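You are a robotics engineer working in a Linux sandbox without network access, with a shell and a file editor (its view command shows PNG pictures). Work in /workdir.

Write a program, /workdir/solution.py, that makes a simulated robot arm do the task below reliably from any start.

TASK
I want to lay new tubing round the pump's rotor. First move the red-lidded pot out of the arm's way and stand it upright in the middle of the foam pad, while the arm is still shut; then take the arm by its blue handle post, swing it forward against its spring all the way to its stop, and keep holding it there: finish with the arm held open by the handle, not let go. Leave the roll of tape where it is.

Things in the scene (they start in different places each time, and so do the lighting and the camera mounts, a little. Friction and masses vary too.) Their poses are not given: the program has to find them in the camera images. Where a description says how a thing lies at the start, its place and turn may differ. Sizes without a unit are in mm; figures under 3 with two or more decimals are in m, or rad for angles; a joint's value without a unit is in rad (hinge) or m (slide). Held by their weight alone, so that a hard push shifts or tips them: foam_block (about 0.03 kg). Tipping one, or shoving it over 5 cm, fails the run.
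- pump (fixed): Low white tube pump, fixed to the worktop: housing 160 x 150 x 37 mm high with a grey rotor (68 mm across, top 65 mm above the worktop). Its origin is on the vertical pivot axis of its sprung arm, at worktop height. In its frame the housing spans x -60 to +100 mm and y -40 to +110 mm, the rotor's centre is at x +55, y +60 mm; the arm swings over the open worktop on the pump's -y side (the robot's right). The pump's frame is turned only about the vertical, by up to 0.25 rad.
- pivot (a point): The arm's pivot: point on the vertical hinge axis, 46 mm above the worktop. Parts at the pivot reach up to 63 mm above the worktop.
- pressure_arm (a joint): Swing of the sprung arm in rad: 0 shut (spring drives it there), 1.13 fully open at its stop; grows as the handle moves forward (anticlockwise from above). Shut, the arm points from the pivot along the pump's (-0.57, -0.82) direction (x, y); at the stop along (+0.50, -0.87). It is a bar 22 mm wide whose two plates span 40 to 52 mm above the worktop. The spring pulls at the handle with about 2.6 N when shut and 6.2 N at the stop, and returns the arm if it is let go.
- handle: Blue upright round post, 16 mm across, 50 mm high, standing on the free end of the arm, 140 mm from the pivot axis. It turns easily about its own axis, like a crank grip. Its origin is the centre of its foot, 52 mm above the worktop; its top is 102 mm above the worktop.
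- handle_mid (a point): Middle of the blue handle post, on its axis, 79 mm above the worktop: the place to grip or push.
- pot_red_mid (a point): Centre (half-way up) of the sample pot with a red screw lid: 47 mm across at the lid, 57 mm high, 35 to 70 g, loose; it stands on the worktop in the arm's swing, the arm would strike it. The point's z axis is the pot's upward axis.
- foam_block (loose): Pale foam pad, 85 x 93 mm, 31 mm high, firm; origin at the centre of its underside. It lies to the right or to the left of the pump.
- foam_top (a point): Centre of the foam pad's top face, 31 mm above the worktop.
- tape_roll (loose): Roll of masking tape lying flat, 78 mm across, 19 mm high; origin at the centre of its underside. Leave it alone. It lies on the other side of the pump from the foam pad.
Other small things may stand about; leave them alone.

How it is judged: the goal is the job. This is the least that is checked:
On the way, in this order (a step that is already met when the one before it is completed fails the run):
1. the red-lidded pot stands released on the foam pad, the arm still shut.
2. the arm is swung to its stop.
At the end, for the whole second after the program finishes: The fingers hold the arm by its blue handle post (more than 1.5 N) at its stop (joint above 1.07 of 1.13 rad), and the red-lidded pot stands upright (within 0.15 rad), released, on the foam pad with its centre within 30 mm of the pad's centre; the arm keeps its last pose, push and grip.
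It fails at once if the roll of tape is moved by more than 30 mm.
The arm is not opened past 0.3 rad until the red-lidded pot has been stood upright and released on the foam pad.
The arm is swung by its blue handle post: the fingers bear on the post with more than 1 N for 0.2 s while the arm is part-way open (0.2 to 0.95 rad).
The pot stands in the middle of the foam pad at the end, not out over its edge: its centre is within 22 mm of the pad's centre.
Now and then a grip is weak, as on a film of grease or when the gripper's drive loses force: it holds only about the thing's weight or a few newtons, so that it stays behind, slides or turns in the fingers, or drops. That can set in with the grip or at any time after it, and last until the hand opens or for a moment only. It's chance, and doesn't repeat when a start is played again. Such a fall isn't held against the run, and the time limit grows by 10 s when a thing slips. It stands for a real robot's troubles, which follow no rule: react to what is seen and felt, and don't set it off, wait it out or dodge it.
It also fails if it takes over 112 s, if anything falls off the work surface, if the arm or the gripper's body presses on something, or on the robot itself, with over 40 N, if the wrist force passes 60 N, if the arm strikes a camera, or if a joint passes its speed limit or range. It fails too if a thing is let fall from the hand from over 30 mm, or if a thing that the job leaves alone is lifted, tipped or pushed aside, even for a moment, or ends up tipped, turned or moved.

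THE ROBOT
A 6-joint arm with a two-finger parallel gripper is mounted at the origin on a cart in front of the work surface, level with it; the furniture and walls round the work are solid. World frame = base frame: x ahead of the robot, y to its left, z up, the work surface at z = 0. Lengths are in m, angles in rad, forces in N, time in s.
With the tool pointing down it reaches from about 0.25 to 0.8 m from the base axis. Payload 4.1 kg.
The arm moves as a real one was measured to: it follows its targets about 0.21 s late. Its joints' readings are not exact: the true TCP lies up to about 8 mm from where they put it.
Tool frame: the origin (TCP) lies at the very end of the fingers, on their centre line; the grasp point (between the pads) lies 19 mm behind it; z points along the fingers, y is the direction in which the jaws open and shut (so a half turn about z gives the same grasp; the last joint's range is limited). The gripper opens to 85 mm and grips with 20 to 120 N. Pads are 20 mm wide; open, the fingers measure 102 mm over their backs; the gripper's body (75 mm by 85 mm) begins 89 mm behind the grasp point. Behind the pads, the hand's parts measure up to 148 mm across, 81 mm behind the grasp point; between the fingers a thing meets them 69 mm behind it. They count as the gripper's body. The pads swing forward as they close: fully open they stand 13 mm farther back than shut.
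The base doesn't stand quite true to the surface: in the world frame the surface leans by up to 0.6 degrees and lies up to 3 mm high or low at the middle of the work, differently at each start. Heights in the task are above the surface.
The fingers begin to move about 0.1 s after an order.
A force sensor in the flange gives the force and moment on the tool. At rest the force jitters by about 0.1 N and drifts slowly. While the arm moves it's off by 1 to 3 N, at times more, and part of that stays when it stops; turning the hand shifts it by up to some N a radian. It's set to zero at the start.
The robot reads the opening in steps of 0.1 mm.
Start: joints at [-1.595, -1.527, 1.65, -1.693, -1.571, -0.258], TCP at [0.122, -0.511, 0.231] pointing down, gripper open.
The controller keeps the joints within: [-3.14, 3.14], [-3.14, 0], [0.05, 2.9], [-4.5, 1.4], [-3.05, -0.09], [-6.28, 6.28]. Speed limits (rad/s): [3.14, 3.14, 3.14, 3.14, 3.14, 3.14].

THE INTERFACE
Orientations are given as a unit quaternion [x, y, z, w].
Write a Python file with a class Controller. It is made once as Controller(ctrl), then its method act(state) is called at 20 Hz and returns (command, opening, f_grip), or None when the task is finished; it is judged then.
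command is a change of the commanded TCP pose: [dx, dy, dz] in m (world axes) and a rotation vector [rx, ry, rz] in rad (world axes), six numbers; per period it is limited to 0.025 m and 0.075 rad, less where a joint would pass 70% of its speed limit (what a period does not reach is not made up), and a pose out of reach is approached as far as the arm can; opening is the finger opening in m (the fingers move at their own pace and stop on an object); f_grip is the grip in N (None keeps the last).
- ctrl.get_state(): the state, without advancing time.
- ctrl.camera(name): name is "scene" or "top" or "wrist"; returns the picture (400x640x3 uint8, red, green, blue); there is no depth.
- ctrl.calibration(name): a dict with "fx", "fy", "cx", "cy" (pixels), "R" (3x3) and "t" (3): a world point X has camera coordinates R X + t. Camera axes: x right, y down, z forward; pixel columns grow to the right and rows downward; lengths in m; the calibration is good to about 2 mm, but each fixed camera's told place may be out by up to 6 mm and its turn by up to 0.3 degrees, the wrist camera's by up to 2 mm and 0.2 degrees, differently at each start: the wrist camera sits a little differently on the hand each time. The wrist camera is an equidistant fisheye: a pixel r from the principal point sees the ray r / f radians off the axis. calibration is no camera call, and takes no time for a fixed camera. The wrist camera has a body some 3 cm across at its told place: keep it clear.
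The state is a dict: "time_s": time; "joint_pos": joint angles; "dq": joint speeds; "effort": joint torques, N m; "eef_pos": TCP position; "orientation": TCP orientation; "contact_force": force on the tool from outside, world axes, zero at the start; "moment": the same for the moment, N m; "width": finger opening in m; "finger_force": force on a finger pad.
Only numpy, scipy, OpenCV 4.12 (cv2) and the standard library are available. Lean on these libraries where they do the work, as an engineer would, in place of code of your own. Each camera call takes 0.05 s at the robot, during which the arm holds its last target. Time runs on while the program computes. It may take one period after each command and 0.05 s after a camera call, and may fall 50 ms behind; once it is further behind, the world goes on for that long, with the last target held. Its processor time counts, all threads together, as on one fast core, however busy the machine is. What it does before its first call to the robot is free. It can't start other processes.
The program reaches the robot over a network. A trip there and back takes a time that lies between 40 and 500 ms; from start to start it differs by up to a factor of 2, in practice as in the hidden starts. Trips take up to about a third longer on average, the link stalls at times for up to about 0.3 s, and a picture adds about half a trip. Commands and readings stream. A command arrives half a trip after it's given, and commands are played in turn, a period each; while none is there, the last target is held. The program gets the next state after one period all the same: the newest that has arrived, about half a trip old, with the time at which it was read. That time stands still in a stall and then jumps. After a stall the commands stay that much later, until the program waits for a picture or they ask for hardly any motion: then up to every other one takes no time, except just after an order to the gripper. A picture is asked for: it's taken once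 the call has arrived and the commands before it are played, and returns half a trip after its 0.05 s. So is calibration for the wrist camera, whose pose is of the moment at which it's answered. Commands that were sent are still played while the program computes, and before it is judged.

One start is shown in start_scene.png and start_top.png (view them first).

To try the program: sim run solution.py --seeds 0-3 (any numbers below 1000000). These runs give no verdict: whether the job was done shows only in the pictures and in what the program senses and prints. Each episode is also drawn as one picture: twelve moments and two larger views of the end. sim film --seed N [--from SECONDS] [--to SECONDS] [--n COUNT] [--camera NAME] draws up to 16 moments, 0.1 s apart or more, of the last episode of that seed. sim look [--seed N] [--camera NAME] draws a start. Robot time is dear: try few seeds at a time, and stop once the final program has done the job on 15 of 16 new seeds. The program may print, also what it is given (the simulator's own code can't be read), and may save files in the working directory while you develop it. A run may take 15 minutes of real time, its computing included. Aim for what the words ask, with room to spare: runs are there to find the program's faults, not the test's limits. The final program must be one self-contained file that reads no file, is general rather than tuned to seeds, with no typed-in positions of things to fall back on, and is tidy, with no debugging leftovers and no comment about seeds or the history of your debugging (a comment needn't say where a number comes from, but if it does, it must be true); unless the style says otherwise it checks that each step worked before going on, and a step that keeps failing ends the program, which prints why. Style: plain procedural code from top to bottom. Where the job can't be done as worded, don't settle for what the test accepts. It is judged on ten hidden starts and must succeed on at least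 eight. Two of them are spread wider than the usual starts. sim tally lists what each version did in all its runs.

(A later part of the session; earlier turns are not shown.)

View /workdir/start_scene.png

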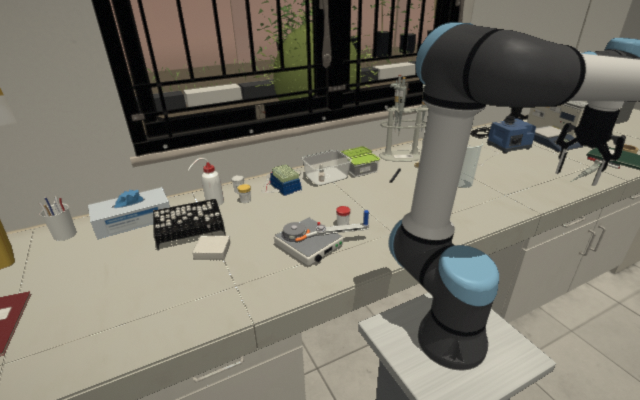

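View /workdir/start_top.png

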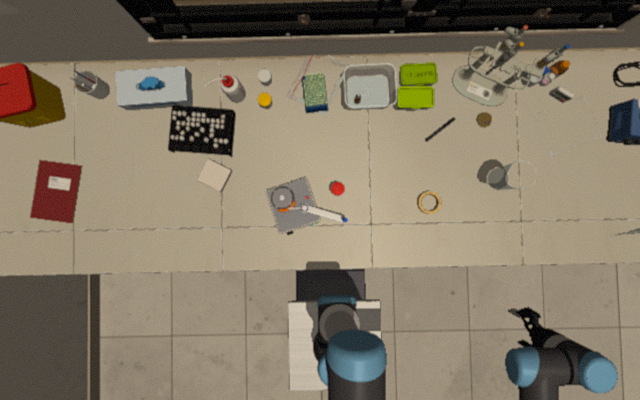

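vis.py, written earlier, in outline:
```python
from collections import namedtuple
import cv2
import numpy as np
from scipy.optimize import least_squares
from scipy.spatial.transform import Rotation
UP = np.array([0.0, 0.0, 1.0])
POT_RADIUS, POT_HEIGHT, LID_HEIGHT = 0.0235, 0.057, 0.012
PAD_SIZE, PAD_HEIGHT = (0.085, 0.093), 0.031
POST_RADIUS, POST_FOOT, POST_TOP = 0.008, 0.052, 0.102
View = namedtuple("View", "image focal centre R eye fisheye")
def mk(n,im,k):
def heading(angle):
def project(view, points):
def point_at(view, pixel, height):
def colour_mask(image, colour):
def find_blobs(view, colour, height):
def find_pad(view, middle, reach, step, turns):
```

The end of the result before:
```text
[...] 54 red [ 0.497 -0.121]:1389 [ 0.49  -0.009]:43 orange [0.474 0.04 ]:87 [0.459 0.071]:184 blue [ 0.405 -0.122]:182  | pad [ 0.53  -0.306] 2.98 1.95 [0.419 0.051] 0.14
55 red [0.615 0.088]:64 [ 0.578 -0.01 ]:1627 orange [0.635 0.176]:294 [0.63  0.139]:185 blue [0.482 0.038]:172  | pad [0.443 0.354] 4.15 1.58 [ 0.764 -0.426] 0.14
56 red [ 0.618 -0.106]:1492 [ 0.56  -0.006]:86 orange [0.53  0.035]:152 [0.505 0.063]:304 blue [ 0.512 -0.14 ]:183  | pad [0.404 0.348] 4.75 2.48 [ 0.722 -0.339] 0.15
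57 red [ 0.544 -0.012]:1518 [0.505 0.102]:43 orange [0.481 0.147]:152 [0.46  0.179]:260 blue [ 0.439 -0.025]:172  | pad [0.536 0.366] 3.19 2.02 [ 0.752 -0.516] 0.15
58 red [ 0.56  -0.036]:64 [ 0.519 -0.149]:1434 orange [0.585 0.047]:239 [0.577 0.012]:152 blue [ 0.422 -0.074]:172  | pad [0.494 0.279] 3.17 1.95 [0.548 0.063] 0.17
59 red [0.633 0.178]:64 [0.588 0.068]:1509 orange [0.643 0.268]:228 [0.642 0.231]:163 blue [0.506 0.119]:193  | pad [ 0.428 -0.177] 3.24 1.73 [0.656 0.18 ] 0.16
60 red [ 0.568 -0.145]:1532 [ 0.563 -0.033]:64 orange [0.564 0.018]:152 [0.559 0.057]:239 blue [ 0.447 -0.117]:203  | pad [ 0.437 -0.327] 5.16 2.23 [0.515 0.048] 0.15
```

```bash
cd /workdir; cat >> vis.py <<'E'

def cylinder(top, axis, radius, length):
    side = np.cross(axis, [0.6, 0.0, 0.8]) if abs(axis[2])<2 else 0
    side /= np.linalg.norm(side)
    angles = np.linspace(0, 2 * np.pi, 48, endpoint=False)[:, None]
    rim = top + radius * (np.cos(angles) * side + np.sin(angles) * np.cross(axis, side))
    return np.vstack([rim, rim - length * axis])

def fit_outline(view, pixels, shape, guess):
    angles = np.linspace(0, 2 * np.pi, 32, endpoint=False)
    ways = np.array([np.cos(angles), np.sin(angles)])
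    seen = (pixels @ ways).max(0) + 0.25
    fit = least_squares(lambda p: (project(view, shape(p)) @ ways).max(0) - seen, guess, loss="soft_l1", f_scale=0.5, x_scale="jac", max_nfev=40)
    return fit.x, np.sqrt(np.mean(fit.fun ** 2))
E
cat > t2.py <<'E'
from vis import *
import pickle,time
np.set_printoptions(precision=4,suppress=True,linewidth=200)
outs=[]
for j in (1,2):
  sh,_=pickle.load(open(f'data/probe{j}.pkl','rb'))
  for n,im,k,st in sh:
    if n!='wrist':continue
    v=mk(n,im,k);print('eye',v.eye)
    for p,a,px in find_blobs(v,'red',.057):
        if a>8e-4:
            for L in (.010,.012,.014): print('  pot',L,a,fit_outline(v,px,lambda q:cylinder(q,UP,POT_RADIUS,L),p))
    for p,a,px in find_blobs(v,'blue',.08):
        if 1e-4<a<1e-3 and p[0]<.6: print('  post',a,fit_outline(v,px,lambda q:cylinder(np.r_[q,.102],UP,.008,.048),p[:2]),fit_outline(v,px,lambda q:cylinder(q,UP,.008,.048),p))
    print('  orange',[(p,round(a*1e6)) for p,a,px in find_blobs(v,'orange',.046) if a>3e-5])
  v=mk(*sh[2][:3])
  for z in (.046,.063):
    t=np.arange(-400,400)*.0004;g=np.stack(np.broadcast_arrays(.55-t[:,None],.04-t[None],z),-1)
    outs.append(cv2.remap(v.image,project(v,g).astype(np.float32),None,cv2.INTER_CUBIC)[...,::-1])
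cv2.imwrite('m.png',np.vstack([np.hstack(outs[:2]),np.hstack(outs[2:])]))
E
python3 t2.py
```

View /workdir/m.png

```text
eye [ 0.5576 -0.0057  0.3894]
  pot 0.01 0.0017406117997319707 (array([ 0.5312, -0.0749,  0.0553]), np.float64(0.22975035796527202))
  pot 0.012 0.0017406117997319707 (array([ 0.5311, -0.0752,  0.0543]), np.float64(0.23452151246190825))
  pot 0.014 0.0017406117997319707 (array([ 0.5309, -0.0755,  0.0532]), np.float64(0.2527036412714779))
  post 0.00041258155770526616 (array([ 0.4328, -0.0126]), np.float64(0.7761761518178881)) (array([ 0.4258, -0.013 ,  0.0851]), np.float64(0.1724523057687279))
  orange [(array([0.6016, 0.1123, 0.046 ]), 325), (array([0.5934, 0.0766, 0.046 ]), 258)]
eye [ 0.4866 -0.0996  0.3294]
  pot 0.01 0.0017238223617309313 (array([ 0.5314, -0.0721,  0.056 ]), np.float64(0.23169344414772017))
  pot 0.012 0.0017238223617309313 (array([ 0.5316, -0.072 ,  0.0554]), np.float64(0.26098099615839543))
  pot 0.014 0.0017238223617309313 (array([ 0.5317, -0.0719,  0.0549]), np.float64(0.29732393829557086))
  post 0.0004283436270888396 (array([ 0.4325, -0.0105]), np.float64(1.040588506832257)) (array([ 0.4291, -0.005 ,  0.0873]), np.float64(0.17679676940052327))
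  orange [(array([0.5952, 0.0755, 0.046 ]), 166)]
eye [ 0.5466 -0.1496  0.2994]
  pot 0.01 0.00170393653284616 (array([ 0.5314, -0.0704,  0.0565]), np.float64(0.24893744938390525))
  pot 0.012 0.00170393653284616 (array([ 0.5313, -0.0698,  0.0553]), np.float64(0.2537790555967563))
  pot 0.014 0.00170393653284616 (array([ 0.5312, -0.0692,  0.0541]), np.float64(0.30547565509100727))
  orange []
eye [ 0.5776 -0.2557  0.3294]
  pot 0.01 0.0016880474165537809 (array([ 0.5346, -0.0712,  0.0543]), np.float64(0.2532591500100922))
  pot 0.012 0.0016880474165537809 (array([ 0.534 , -0.0685,  0.051 ]), np.float64(0.2045849064713547))
  pot 0.014 0.0016880474165537809 (array([ 0.5333, -0.0656,  0.0475]), np.float64(0.3012217626909695))
  post 0.0006977958863038416 (array([ 0.4359, -0.0098]), np.float64(0.6020140434654766)) (array([ 0.4319, -0.0028,  0.0949]), np.float64(0.3096376192753172))
  orange [(array([0.5974, 0.0729, 0.046 ]), 144)]
eye [0.5776 0.2943 0.3294]
  post 0.0007692764131494405 (array([ 0.4267, -0.0163]), np.float64(0.7211897794299081)) (array([ 0.4205, -0.0287,  0.0917]), np.float64(0.25901385460937504))
  orange [(array([0.5968, 0.1077, 0.046 ]), 379), (array([0.5887, 0.0705, 0.046 ]), 190)]
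eye [ 0.6077 -0.0222  0.3894]
  pot 0.01 0.001710194634037117 (array([ 0.5907, -0.0994,  0.0515]), np.float64(0.31879529506851984))
  pot 0.012 0.001710194634037117 (array([ 0.5907, -0.0998,  0.0502]), np.float64(0.36900460080040315))
  pot 0.014 0.001710194634037117 (array([ 0.5906, -0.1003,  0.0489]), np.float64(0.4219576822478768))
  post 0.00032455638429607417 (array([ 0.4915, -0.0612]), np.float64(1.9407253703963068)) (array([ 0.4738, -0.0673,  0.0581]), np.float64(0.3176881446672392))
  orange [(array([0.619 , 0.0711, 0.046 ]), 249), (array([0.6164, 0.1075, 0.046 ]), 331)]
eye [ 0.5368 -0.1161  0.3294]
  pot 0.01 0.0017384403089302262 (array([ 0.5932, -0.0976,  0.0566]), np.float64(0.2520525572155694))
  pot 0.012 0.0017384403089302262 (array([ 0.5934, -0.0975,  0.0559]), np.float64(0.2954139960427364))
  pot 0.014 0.0017384403089302262 (array([ 0.5937, -0.0975,  0.0551]), np.float64(0.34539232300300404))
  post 0.00033413419708505583 (array([ 0.4926, -0.0612]), np.float64(1.49250480314518)) (array([ 0.4886, -0.0563,  0.0819]), np.float64(0.5505794000103297))
  orange [(array([0.6116, 0.1007, 0.046 ]), 35)]
eye [ 0.5968 -0.1661  0.2994]
  pot 0.01 0.0017334384499861583 (array([ 0.5925, -0.0962,  0.0585]), np.float64(0.17714964240073247))
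  pot 0.012 0.0017334384499861583 (array([ 0.5925, -0.0957,  0.0576]), np.float64(0.2334679498000973))
  pot 0.014 0.0017334384499861583 (array([ 0.5924, -0.0953,  0.0566]), np.float64(0.3127617871501602))
  post 0.0005705364856332134 (array([ 0.4913, -0.0585]), np.float64(0.8761730606123059)) (array([ 0.487 , -0.0541,  0.0932]), np.float64(0.19257373419050045))
  orange [(array([0.6237, 0.0672, 0.046 ]), 121)]
eye [ 0.6277 -0.2722  0.3294]
  pot 0.01 0.0017341824645412264 (array([ 0.5941, -0.095 ,  0.0574]), np.float64(0.2328525273659695))
  pot 0.012 0.0017341824645412264 (array([ 0.5936, -0.0924,  0.0542]), np.float64(0.2536805664268184))
  pot 0.014 0.0017341824645412264 (array([ 0.5931, -0.0897,  0.0508]), np.float64(0.37996004786899257))
  post 0.0006475947024819395 (array([ 0.4935, -0.0567]), np.float64(0.9328917878568098)) (array([ 0.4872, -0.0464,  0.0899]), np.float64(0.3098594470157006))
  orange [(array([0.6251, 0.0638, 0.046 ]), 73)]
eye [0.6277 0.2778 0.3294]
  orange [(array([0.612 , 0.1024, 0.046 ]), 338), (array([0.6139, 0.0657, 0.046 ]), 173)]
```

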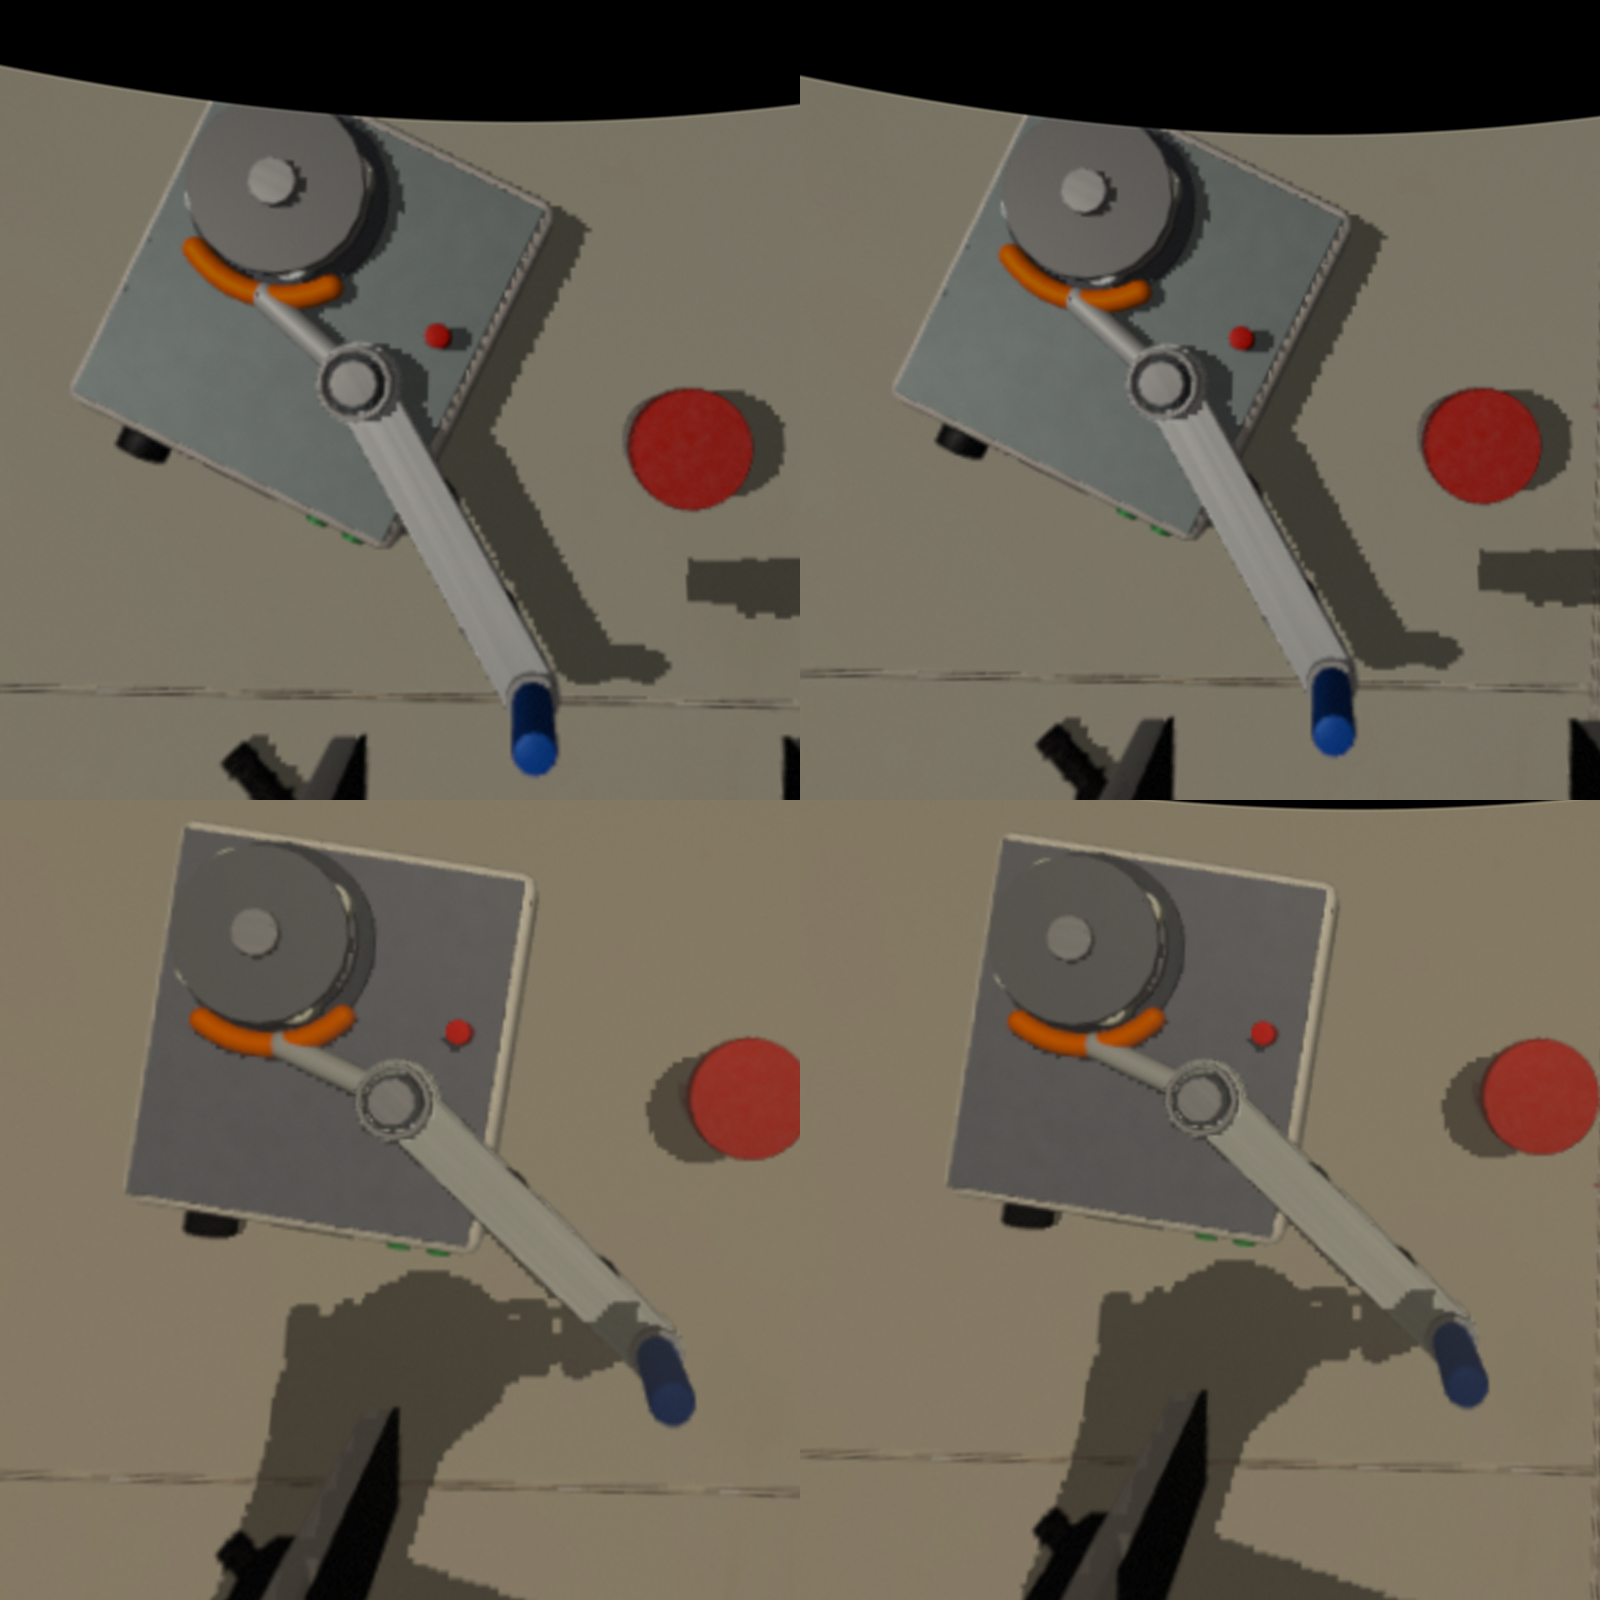

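```bash
cd /workdir; cat > solution.py <<'E'
"""Stand the red-lidded pot on the foam pad, then swing the pump's arm open and hold it.

The top camera tells roughly where things are; the wrist camera measures each one from
straight above. Routines that take robot time are generators: each yield is one command.
"""
from collections import namedtuple
from types import SimpleNamespace

import cv2
import numpy as np
from scipy.optimize import least_squares
from scipy.spatial.distance import cdist
from scipy.spatial.transform import Rotation

PERIOD = 0.05
UP = np.array([0.0, 0.0, 1.0])
ATTEMPTS = 4

# Sizes of things (m, rad). SHUT and SHOE are in the pump's frame.
POT_RADIUS, POT_HEIGHT, LID_HEIGHT = 0.0235, 0.057, 0.011
PAD_SIZE, PAD_HEIGHT = (0.085, 0.093), 0.031
POST_WIDTH, POST_MIDDLE, POST_TOP = 0.016, 0.079, 0.102
ARM_LENGTH, SHUT, STOP = 0.140, np.arctan2(-0.82, -0.57), 1.13
SHOE = np.array([0.0177, 0.0563, 0.046])  # orange shoe on the arm's inner end

# How the hand is used (m, N).
OPEN = 0.085
LOOK_HEIGHT = 0.16
POT_DEPTH, POT_GRIP = 0.033, 30.0  # the fingertips reach this far below the lid's top
POST_DEPTH, POST_GRIP = 0.037, 30.0
TOUCH = 4.0

View = namedtuple("View", "image focal centre rotation eye fisheye")
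Blob = namedtuple("Blob", "place area pixels")
Pump = namedtuple("Pump", "pivot yaw")

robot = SimpleNamespace()


class Failure(Exception):
    """A step cannot be done; the text says why."""


# ---------------------------------------------------------------- geometry

def heading(angle):
    return np.array([np.cos(angle), np.sin(angle), 0.0])


def bearing(vector):
    return np.arctan2(vector[1], vector[0])


def at_height(point, height):
    return np.array([point[0], point[1], height])


def apart(a, b):
    """Horizontal distance."""
    return np.linalg.norm((a - b)[..., :2], axis=-1)


def hand_down(yaw):
    """Fingers pointing down, with the camera's side of the hand towards yaw."""
    return Rotation.from_euler("xz", [np.pi, yaw])


def post_place(pump, swing=0.0):
    return pump.pivot + ARM_LENGTH * heading(pump.yaw + SHUT + swing)


def pump_points(pump):
    """Points on top of the housing, rotor, arm and post."""
    housing = [(x, y, 0.037) for x in np.linspace(-0.06, 0.10, 17) for y in np.linspace(-0.04, 0.11, 16)]
    rotor = [[0.055, 0.06, 0.065] + 0.034 * heading(a) for a in np.linspace(0, 2 * np.pi, 16)]
    arm = [at_height(r * heading(SHUT), 0.063) for r in np.linspace(0, ARM_LENGTH, 15)]
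    post = [at_height(ARM_LENGTH * heading(SHUT), POST_TOP)]
    return pump.pivot + Rotation.from_euler("z", pump.yaw).apply(np.vstack([housing, rotor, arm, post]))


# ---------------------------------------------------------------- vision

def take_view(name):
    """A picture with its camera's pose. The arm must be at rest for the wrist camera."""
    image = robot.ctrl.camera(name)
    robot.state = robot.ctrl.get_state()
    lens = robot.lenses[name]
    rotation = np.asarray(lens["R"])
    eye = -rotation.T @ lens["t"]
    if name == "wrist":
        hand = Rotation.from_quat(robot.state["orientation"]).as_matrix()
        rotation, eye = robot.camera_turn @ hand.T, robot.state["eef_pos"] + hand @ robot.camera_place
    return View(image, np.array([lens["fx"], lens["fy"]]), np.array([lens["cx"], lens["cy"]]),
                rotation, eye, name == "wrist")


def project(view, points):
    local = (points - view.eye) @ view.rotation.T
    if view.fisheye:
        off_axis = np.hypot(local[..., :1], local[..., 1:2]) + 1e-12
        scale = np.arctan2(off_axis, local[..., 2:]) / off_axis
    else:
        scale = 1 / local[..., 2:]
    return local[..., :2] * scale * view.focal + view.centre


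def point_at(view, pixel, height):
    """The point at a given height that a pixel sees."""
    xy = (pixel - view.centre) / view.focal
    angle = np.linalg.norm(xy)
    ray = np.r_[xy * np.sinc(angle / np.pi), np.cos(angle)] if view.fisheye else np.r_[xy, 1]
    ray = view.rotation.T @ ray
    return view.eye + ray * (height - view.eye[2]) / ray[2]


def find_blobs(view, colour, height, smallest, largest):
    """Patches of a colour whose area (m2), taken to lie at a height, is in a range."""
    r, g, b = cv2.split(view.image.astype(np.float32))
    if colour == "red":
        mask = (r > 1.8 * g + 8) & (r > 1.8 * b + 8) & (g - b < 0.2 * (r - b))
    elif colour == "orange":
        mask = (r > 1.45 * g) & (r > 2.5 * b + 15) & (g - b > 0.22 * (r - b))
    else:
        mask = (b > 1.25 * r + 6) & (b > 1.12 * g + 4)
    count, labels, stats, centres = cv2.connectedComponentsWithStats(mask.astype(np.uint8))
    blobs = []
    for label in range(1, count):
        place = point_at(view, centres[label], height)
        distance = np.linalg.norm(place - view.eye) if view.fisheye else view.eye[2] - height
        area = stats[label, cv2.CC_STAT_AREA] * distance ** 2 / view.focal.prod()
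        if smallest < area < largest:
            blobs.append(Blob(place, area, np.argwhere(labels == label)[:, ::-1]))
    return blobs


def find_pump(view):
    """The pump's frame, from a blue post and an orange shoe the right distance apart."""
    shoe_to_post = ARM_LENGTH * heading(SHUT) - SHOE
    orange = find_blobs(view, "orange", SHOE[2], 0.4e-4, 9e-4)
    fits = []
    for post in find_blobs(view, "blue", POST_TOP - 0.01, 0.7e-4, 6e-4):
        parts = [b for b in orange if abs(apart(b.place, post.place) - apart(shoe_to_post, 0)) < 0.04]
        if parts:
            shoe = np.average([b.place for b in parts], axis=0, weights=[b.area for b in parts])
            yaw = (bearing(post.place - shoe) - bearing(shoe_to_post) + np.pi) % (2 * np.pi) - np.pi
            misfit = abs(apart(shoe, post.place) - apart(shoe_to_post, 0))
            if misfit < 0.015 and abs(yaw) < 1.1 and np.linalg.norm(post.place) < 0.8:
                fits.append((misfit, Pump(at_height(post.place, 0) - ARM_LENGTH * heading(yaw + SHUT), yaw)))
    return min(fits, key=lambda fit: fit[0])[1] if fits else None


def score_pad(view, middle, reach, step, turns):
    """Places around middle, and how well each shows a pale, plain rectangle of the pad's size."""
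    half = int((reach + 0.07) / step)
    ticks = np.arange(-half, half + 1) * step
    places = np.stack(np.broadcast_arrays(middle[0] + ticks, middle[1] + ticks[:, None], middle[2]), -1)
    plan = cv2.remap(view.image, project(view, places).astype(np.float32), None, cv2.INTER_LINEAR,
                     borderMode=cv2.BORDER_REPLICATE)
    plan = cv2.GaussianBlur(np.log(plan.astype(np.float32) + 10), None, 0.8)
    a, b = (round(size / 2 / step) for size in PAD_SIZE)

    def edge(image, dx, dy, window):
        slope = cv2.blur(cv2.Sobel(image, -1, dx, dy), window)
        return np.minimum(np.sqrt(cv2.transform(slope * slope, np.ones((1, 3)))), 1.0)

    scores = np.zeros(plan.shape[:2], np.float32)
    for degrees in np.arange(turns) * 180 / turns:
        turn = cv2.getRotationMatrix2D((half, half), degrees, 1)
        turned = cv2.warpAffine(plan, turn, scores.shape, borderMode=cv2.BORDER_REPLICATE)
        across, along = edge(turned, 1, 0, (1, int(1.6 * b) | 1)), edge(turned, 0, 1, (int(1.6 * a) | 1, 1))
        sides = np.roll(across, a, 1) * np.roll(across, -a, 1) * np.roll(along, b, 0) * np.roll(along, -b, 0)
        inside = cv2.blur(across + along, (int(1.4 * a) | 1, int(1.4 * b) | 1))
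        score = sides ** 0.25 / (inside + 0.1)
        scores = np.maximum(scores, cv2.warpAffine(score, cv2.invertAffineTransform(turn), scores.shape))
    if not view.fisheye:
        brightness = cv2.blur(plan.mean(2), (a | 1, a | 1))
        bench = np.median(brightness[apart(places, middle) < 0.3])
        scores *= np.exp(np.minimum(brightness - bench + 0.05, 0) / 0.15)
    return places, np.where(apart(places, middle) < reach, scores, 0)


def lid_points(top, axis):
    """The two rims of the pot's lid, given the centre of its top and the pot's axis."""
    side = np.cross(axis, [0.6, 0.0, 0.8])
    side /= np.linalg.norm(side)
    angles = np.linspace(0, 2 * np.pi, 48, endpoint=False)[:, None]
    rim = top + POT_RADIUS * (np.cos(angles) * side + np.sin(angles) * np.cross(axis, side))
    return np.vstack([rim, rim - LID_HEIGHT * axis])


def fit_outline(view, blob, model, guess):
    """Fit a model's convex outline to a blob's. Returns its parameters and the misfit in pixels."""
    angles = np.linspace(0, 2 * np.pi, 32, endpoint=False)
    ways = np.array([np.cos(angles), np.sin(angles)])
    seen = (blob.pixels @ ways).max(0) + 0.25
    fit = least_squares(lambda p: (project(view, model(p)) @ ways).max(0) - seen, guess,
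                        loss="soft_l1", f_scale=0.5, x_scale="jac", max_nfev=40)
    return fit.x, np.sqrt(np.mean(fit.fun ** 2))


# ---------------------------------------------------------------- motion

def command(place, turn):
    """One period: move the commanded pose to the given one."""
    change = np.r_[place - robot.place, (turn * robot.turn.inv()).as_rotvec()]
    robot.place, robot.turn = place, turn
    yield change, robot.opening, robot.grip


def pause(seconds):
    for _ in range(round(seconds / PERIOD)):
        yield from command(robot.place, robot.turn)


def move(place, turn=None, speed=0.25, stop_if=None):
    """A smooth straight move. Returns False if stop_if cut it short."""
    start, start_turn = robot.place, robot.turn
    twist = np.zeros(3) if turn is None else (turn * start_turn.inv()).as_rotvec()
    seconds = 1.5 * max(np.linalg.norm(place - start) / speed, np.linalg.norm(twist) / 1.1, 0.3)
    for u in np.linspace(0, 1, int(seconds / PERIOD) + 2)[1:]:
        share = u * u * (3 - 2 * u)
        yield from command(start + share * (place - start), Rotation.from_rotvec(share * twist) * start_turn)
        if stop_if and stop_if():
            return False
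    return True


def lag():
    """How far the latest reading is behind the commanded position."""
    return np.linalg.norm(robot.place - robot.state["eef_pos"])


def settle():
    """Wait until the arm rests at the commanded pose."""
    for _ in range(round(4 / PERIOD)):
        yield from pause(PERIOD)
        twist = (robot.turn * Rotation.from_quat(robot.state["orientation"]).inv()).magnitude()
        if lag() < 0.001 and twist < 0.004 and np.abs(robot.state["dq"]).max() < 0.015:
            return
    raise Failure(f"the arm does not reach {robot.place.round(3)}")


def mean_force(seconds=0.3):
    readings = []
    for _ in range(round(seconds / PERIOD)):
        yield from pause(PERIOD)
        readings.append(robot.state["contact_force"])
    return np.mean(readings, axis=0)


def set_fingers(opening, grip=None):
    """Order an opening and wait until the fingers have moved and stopped. Returns their width."""
    robot.opening, robot.grip = opening, grip
    widths = [robot.state["width"]]
    for _ in range(round(3 / PERIOD)):
        yield from pause(PERIOD)
        widths.append(robot.state["width"])
        arrived = abs(widths[-1] - opening) < 0.003 or (grip and robot.state["finger_force"] > 5)
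        if arrived and len(widths) > 4 and np.ptp(widths[-4:]) < 0.0003:
            break
    return widths[-1]


def look_down_on(point, yaw, height=LOOK_HEIGHT):
    """A wrist picture from straight above a point."""
    turn = hand_down(yaw)
    yield from move(at_height(point - turn.apply(robot.camera_place), height), turn)
    yield from settle()
    return take_view("wrist")


# ---------------------------------------------------------------- finding things

def survey():
    """Rough places of the pump and the pot, and likely places of the pad, best first."""
    for _ in range(ATTEMPTS):
        view = take_view("top")
        pump = find_pump(view)
        if pump:
            swept = post_place(pump, STOP * 0.7)
            lids = [b.place for b in find_blobs(view, "red", POT_HEIGHT, 9e-4, 25e-4) if apart(b.place, swept) < 0.15]
            if lids:
                break
    else:
        raise Failure("the top camera does not show the pump and the pot")
    places, scores = score_pad(view, at_height(pump.pivot, PAD_HEIGHT), 0.65, 0.003, 18)
    offsets = np.abs(places - pump.pivot)
    scores[(offsets[..., 0] > 0.25) | (offsets[..., 1] < 0.13) | (apart(places, 0) > 0.8)] = 0
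    pads = []
    for _ in range(ATTEMPTS):
        pads.append(places.reshape(-1, 3)[scores.argmax()])
        scores[apart(places, pads[-1]) < 0.06] = 0
    return pump, min(lids, key=lambda lid: apart(lid, swept)), pads


def measure_pad(guesses):
    """The centre of the pad's top: the first guess that the wrist camera confirms."""
    for guess in guesses:
        view = yield from look_down_on(guess, 0.0)
        places, scores = score_pad(view, guess, 0.03, 0.0015, 36)
        print("pad", guess, places.reshape(-1, 3)[scores.argmax()], scores.max())
        if scores.max() > 1.5:
            return places.reshape(-1, 3)[scores.argmax()]
    raise Failure("the foam pad was not found")


def measure_pot(guess, yaw):
    view = yield from look_down_on(guess, yaw, guess[2] + 0.08)
    blob = min(find_blobs(view, "red", guess[2], 3e-4, 30e-4), key=lambda b: apart(b.place, guess))
    top, misfit = fit_outline(view, blob, lambda p: lid_points(p, UP), blob.place)
    print("pot", guess, top, misfit, blob.area)
    return top


# ---------------------------------------------------------------- the pot

def clearest_yaw(point, obstacles):
    """The hand's yaw that keeps the open fingers around a point away from the obstacles."""
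    def merit(yaw):
        fingers = point + np.outer(np.linspace(-0.055, 0.055, 12), heading(yaw + np.pi / 2))
        return min(cdist(fingers[:, :2], obstacles[:, :2]).min(), 0.05) - 0.005 * abs(yaw)
    return max(np.linspace(-np.pi / 2, np.pi / 2, 25), key=merit)


def lower_until_touch(lowest):
    """Creep down until something bears the load, or to the lowest height allowed."""
    yield from settle()
    rest = yield from mean_force()
    for _ in range(round(12 / PERIOD)):
        if (robot.state["contact_force"] - rest)[2] > TOUCH:
            print("touch", robot.state["eef_pos"][2] - lowest)
            yield from command(at_height(robot.place, robot.state["eef_pos"][2]), robot.turn)
            return
        if robot.state["eef_pos"][2] < lowest + 0.0005:
            return
        step = 0.0004 if lag() < 0.003 and robot.place[2] > lowest else 0.0
        yield from command(robot.place - step * UP, robot.turn)


def move_pot(top, pad, obstacles):
    grasp = top - POT_DEPTH * UP
    yield from move(top + 0.06 * UP)
    yield from move(grasp, speed=0.12)
    yield from settle()
    width = yield from set_fingers(0.0, POT_GRIP)
    take_view("wrist")
    yield from move(grasp + 0.015 * UP, speed=0.08)
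    yield from settle()
    take_view("wrist")
    route = np.linspace(top, pad, 40)
    below = obstacles[cdist(obstacles[:, :2], route[:, :2]).min(1) < 0.06, 2]
    height = below.max(initial=PAD_HEIGHT) + 0.025 + POT_HEIGHT - POT_DEPTH
    yield from move(at_height(grasp, height), speed=0.15)
    yield from move(at_height(pad, height), speed=0.2)
    rest_height = grasp[2] + PAD_HEIGHT
    yield from move(at_height(pad, rest_height + 0.01), speed=0.1)
    yield from settle()
    take_view("wrist")
    yield from lower_until_touch(rest_height - 0.01)
    yield from set_fingers(OPEN)
    yield from move(at_height(pad, LOOK_HEIGHT), speed=0.2)


# ---------------------------------------------------------------- the arm

def open_arm(pump, surface):
    view = yield from look_down_on(post_place(pump), pump.yaw + SHUT)
    rough, pump = pump, find_pump(view)
    print(rough, pump)
    shut = pump.yaw + SHUT
    height = surface + POST_TOP - POST_DEPTH
    swing = 0.02
    yield from move(at_height(post_place(pump, swing), POST_TOP + 0.03), hand_down(shut + swing))
    yield from move(at_height(robot.place, height), speed=0.1)
    yield from settle()
    rest = yield from mean_force()
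    width = yield from set_fingers(0.0, POST_GRIP)
    take_view("wrist")
    give = np.zeros(2)
    while swing < STOP + 0.08:
        force = robot.state["contact_force"] - rest
        felt = np.array([force @ heading(shut + swing), force[2]])
        give += 0.0003 * PERIOD * (felt - np.clip(felt, -4, 4))
        if swing < STOP - 0.1:
            swing += 0.25 * PERIOD
        elif -force @ heading(shut + swing + np.pi / 2) > 18:
            break
        elif lag() < 0.003:
            swing += 0.04 * PERIOD
        yield from command(at_height(post_place(pump, swing), height + give[1]) + give[0] * heading(shut + swing),
                           hand_down(shut + swing))
    print("swing", swing, give, rest)
    robot.dbg = pump, rest
    yield from pause(1.5)
    take_view("wrist")


# ---------------------------------------------------------------- the job

def do_job():
    pump, lid, pads = survey()
    obstacles = pump_points(pump)
    yield from move(at_height(post_place(pump), robot.place[2]), hand_down(-np.pi / 4), speed=0.4)
    pad = yield from measure_pad(pads)
    yaw = clearest_yaw(lid, obstacles)
    top = yield from measure_pot(lid, yaw)
    surface = top[2] - POT_HEIGHT
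    yield from move_pot(top, pad, obstacles)
    top = yield from measure_pot(pad + POT_HEIGHT * UP, yaw)
    yield from open_arm(pump, surface)


def start_robot(ctrl):
    """Note the start pose and where the wrist camera sits on the hand."""
    robot.ctrl, robot.state = ctrl, ctrl.get_state()
    robot.place = np.array(robot.state["eef_pos"])
    robot.turn = Rotation.from_quat(robot.state["orientation"])
    robot.opening, robot.grip = OPEN, None
    robot.lenses = {name: ctrl.calibration(name) for name in ("top", "wrist")}
    rotation = np.asarray(robot.lenses["wrist"]["R"])
    robot.camera_turn = rotation @ robot.turn.as_matrix()
    robot.camera_place = robot.turn.inv().apply(-rotation.T @ robot.lenses["wrist"]["t"] - robot.place)


class Controller:
    def __init__(self, ctrl):
        start_robot(ctrl)
        self.job = do_job()

    def act(self, state):
        robot.state = state
        try:
            return next(self.job, None)
        except Failure as failure:
            print(f"Stopped: {failure}")
            return None
E
cat > devtail.py <<'E'


import pickle as _pk, os as _os, traceback as _tb
np.set_printoptions(precision=4, suppress=True, linewidth=200)
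_log, _views = [], []
_take = take_view
def take_view(name):
    v = _take(name); _views.append((robot.state["time_s"], tuple(v), dict(robot.state))); return v
_act = Controller.act
def _act2(self, state):
    try: out = _act(self, state)
    except Exception: print(_tb.format_exc()); out = None
    g = self.job; names = []
    while g is not None and g.gi_frame is not None: names.append(g.gi_code.co_name); g = g.gi_yieldfrom
    _log.append((dict(state), robot.place.copy(), robot.turn.as_quat(), robot.opening, names))
    if out is None:
        name = "data/run%03d.pkl" % len(_os.listdir("data"))
        while _os.path.exists(name): name += "x"
        _pk.dump((_log, _views), open(name, "wb")); print("saved", name)
    return out
Controller.act = _act2
E
cat > dev.sh <<'E'
cat solution.py devtail.py $2 > dev.py; sim run dev.py --seeds $1
E
cat > show.py <<'E'
import pickle,sys,cv2,numpy as np
from scipy.spatial.transform import Rotation
np.set_printoptions(precision=4,suppress=True,linewidth=200)
log,views=pickle.load(open('data/run%s.pkl'%sys.argv[1],'rb'))
ims=[cv2.putText(v[1][0][...,::-1].copy(),'%.1f'%v[0],(5,25),0,.8,(0,255,255),2) for v in views]
while len(ims)%3: ims.append(ims[0]*0)
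cv2.imwrite('m.png',np.vstack([np.hstack(ims[i:i+3]) for i in range(0,len(ims),3)]))
if len(sys.argv)>2:
  a,b,n=float(sys.argv[2]),float(sys.argv[3]),int(sys.argv[4])
  for s,p,q,o,names in [l for l in log if a<=l[0]['time_s']<=b][::n]:
    R=Rotation.from_quat(s['orientation']);x=R.apply([1,0,0])
    print('%.2f'%s['time_s'],s['eef_pos'],'yaw %.3f'%np.arctan2(x[1],x[0]),'lag',(1e3*R.inv().apply(p-s['eef_pos'])).round(1),'F',R.inv().apply(s['contact_force']).round(1),'w %.1f ff %.1f'%(1e3*s['width'],s['finger_force']),'/'.join(names[1:3]))
E
sh dev.sh 3
```

```text
seed 3: ran (51.76 s, 0.23 s of it while the program computed)
  peaks (forces smoothed over 0.04 s; joint_speed as a share of its limit): {'wrist_N': 24.36, 'joint_speed': 0.28}
  printed:
    pad [0.4823 0.4078 0.031 ] [0.4958 0.4138 0.031 ] 2.186268
    pot [ 0.5633 -0.1292  0.057 ] [ 0.5655 -0.1319  0.057 ] 0.18201079723990535 0.0017349425231906327
    touch 0.010658960024137312
    pot [0.4958 0.4138 0.088 ] [0.4952 0.4123 0.0878] 0.1721202163159156 0.0017324703643638193
    Pump(pivot=array([0.5453, 0.0028, 0.    ]), yaw=np.float64(0.03217369304736328)) Pump(pivot=array([0.5478, 0.001 , 0.    ]), yaw=np.float64(-0.002426460103113204))
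    swing 1.2044999999999986 [-0.0023  0.0031] [-0.0092 -0.8879 -0.017 ]
    saved data/run003.pkl
seed 3 drawn, picture: /workdir/pics/film_4_3.png
1 run
```

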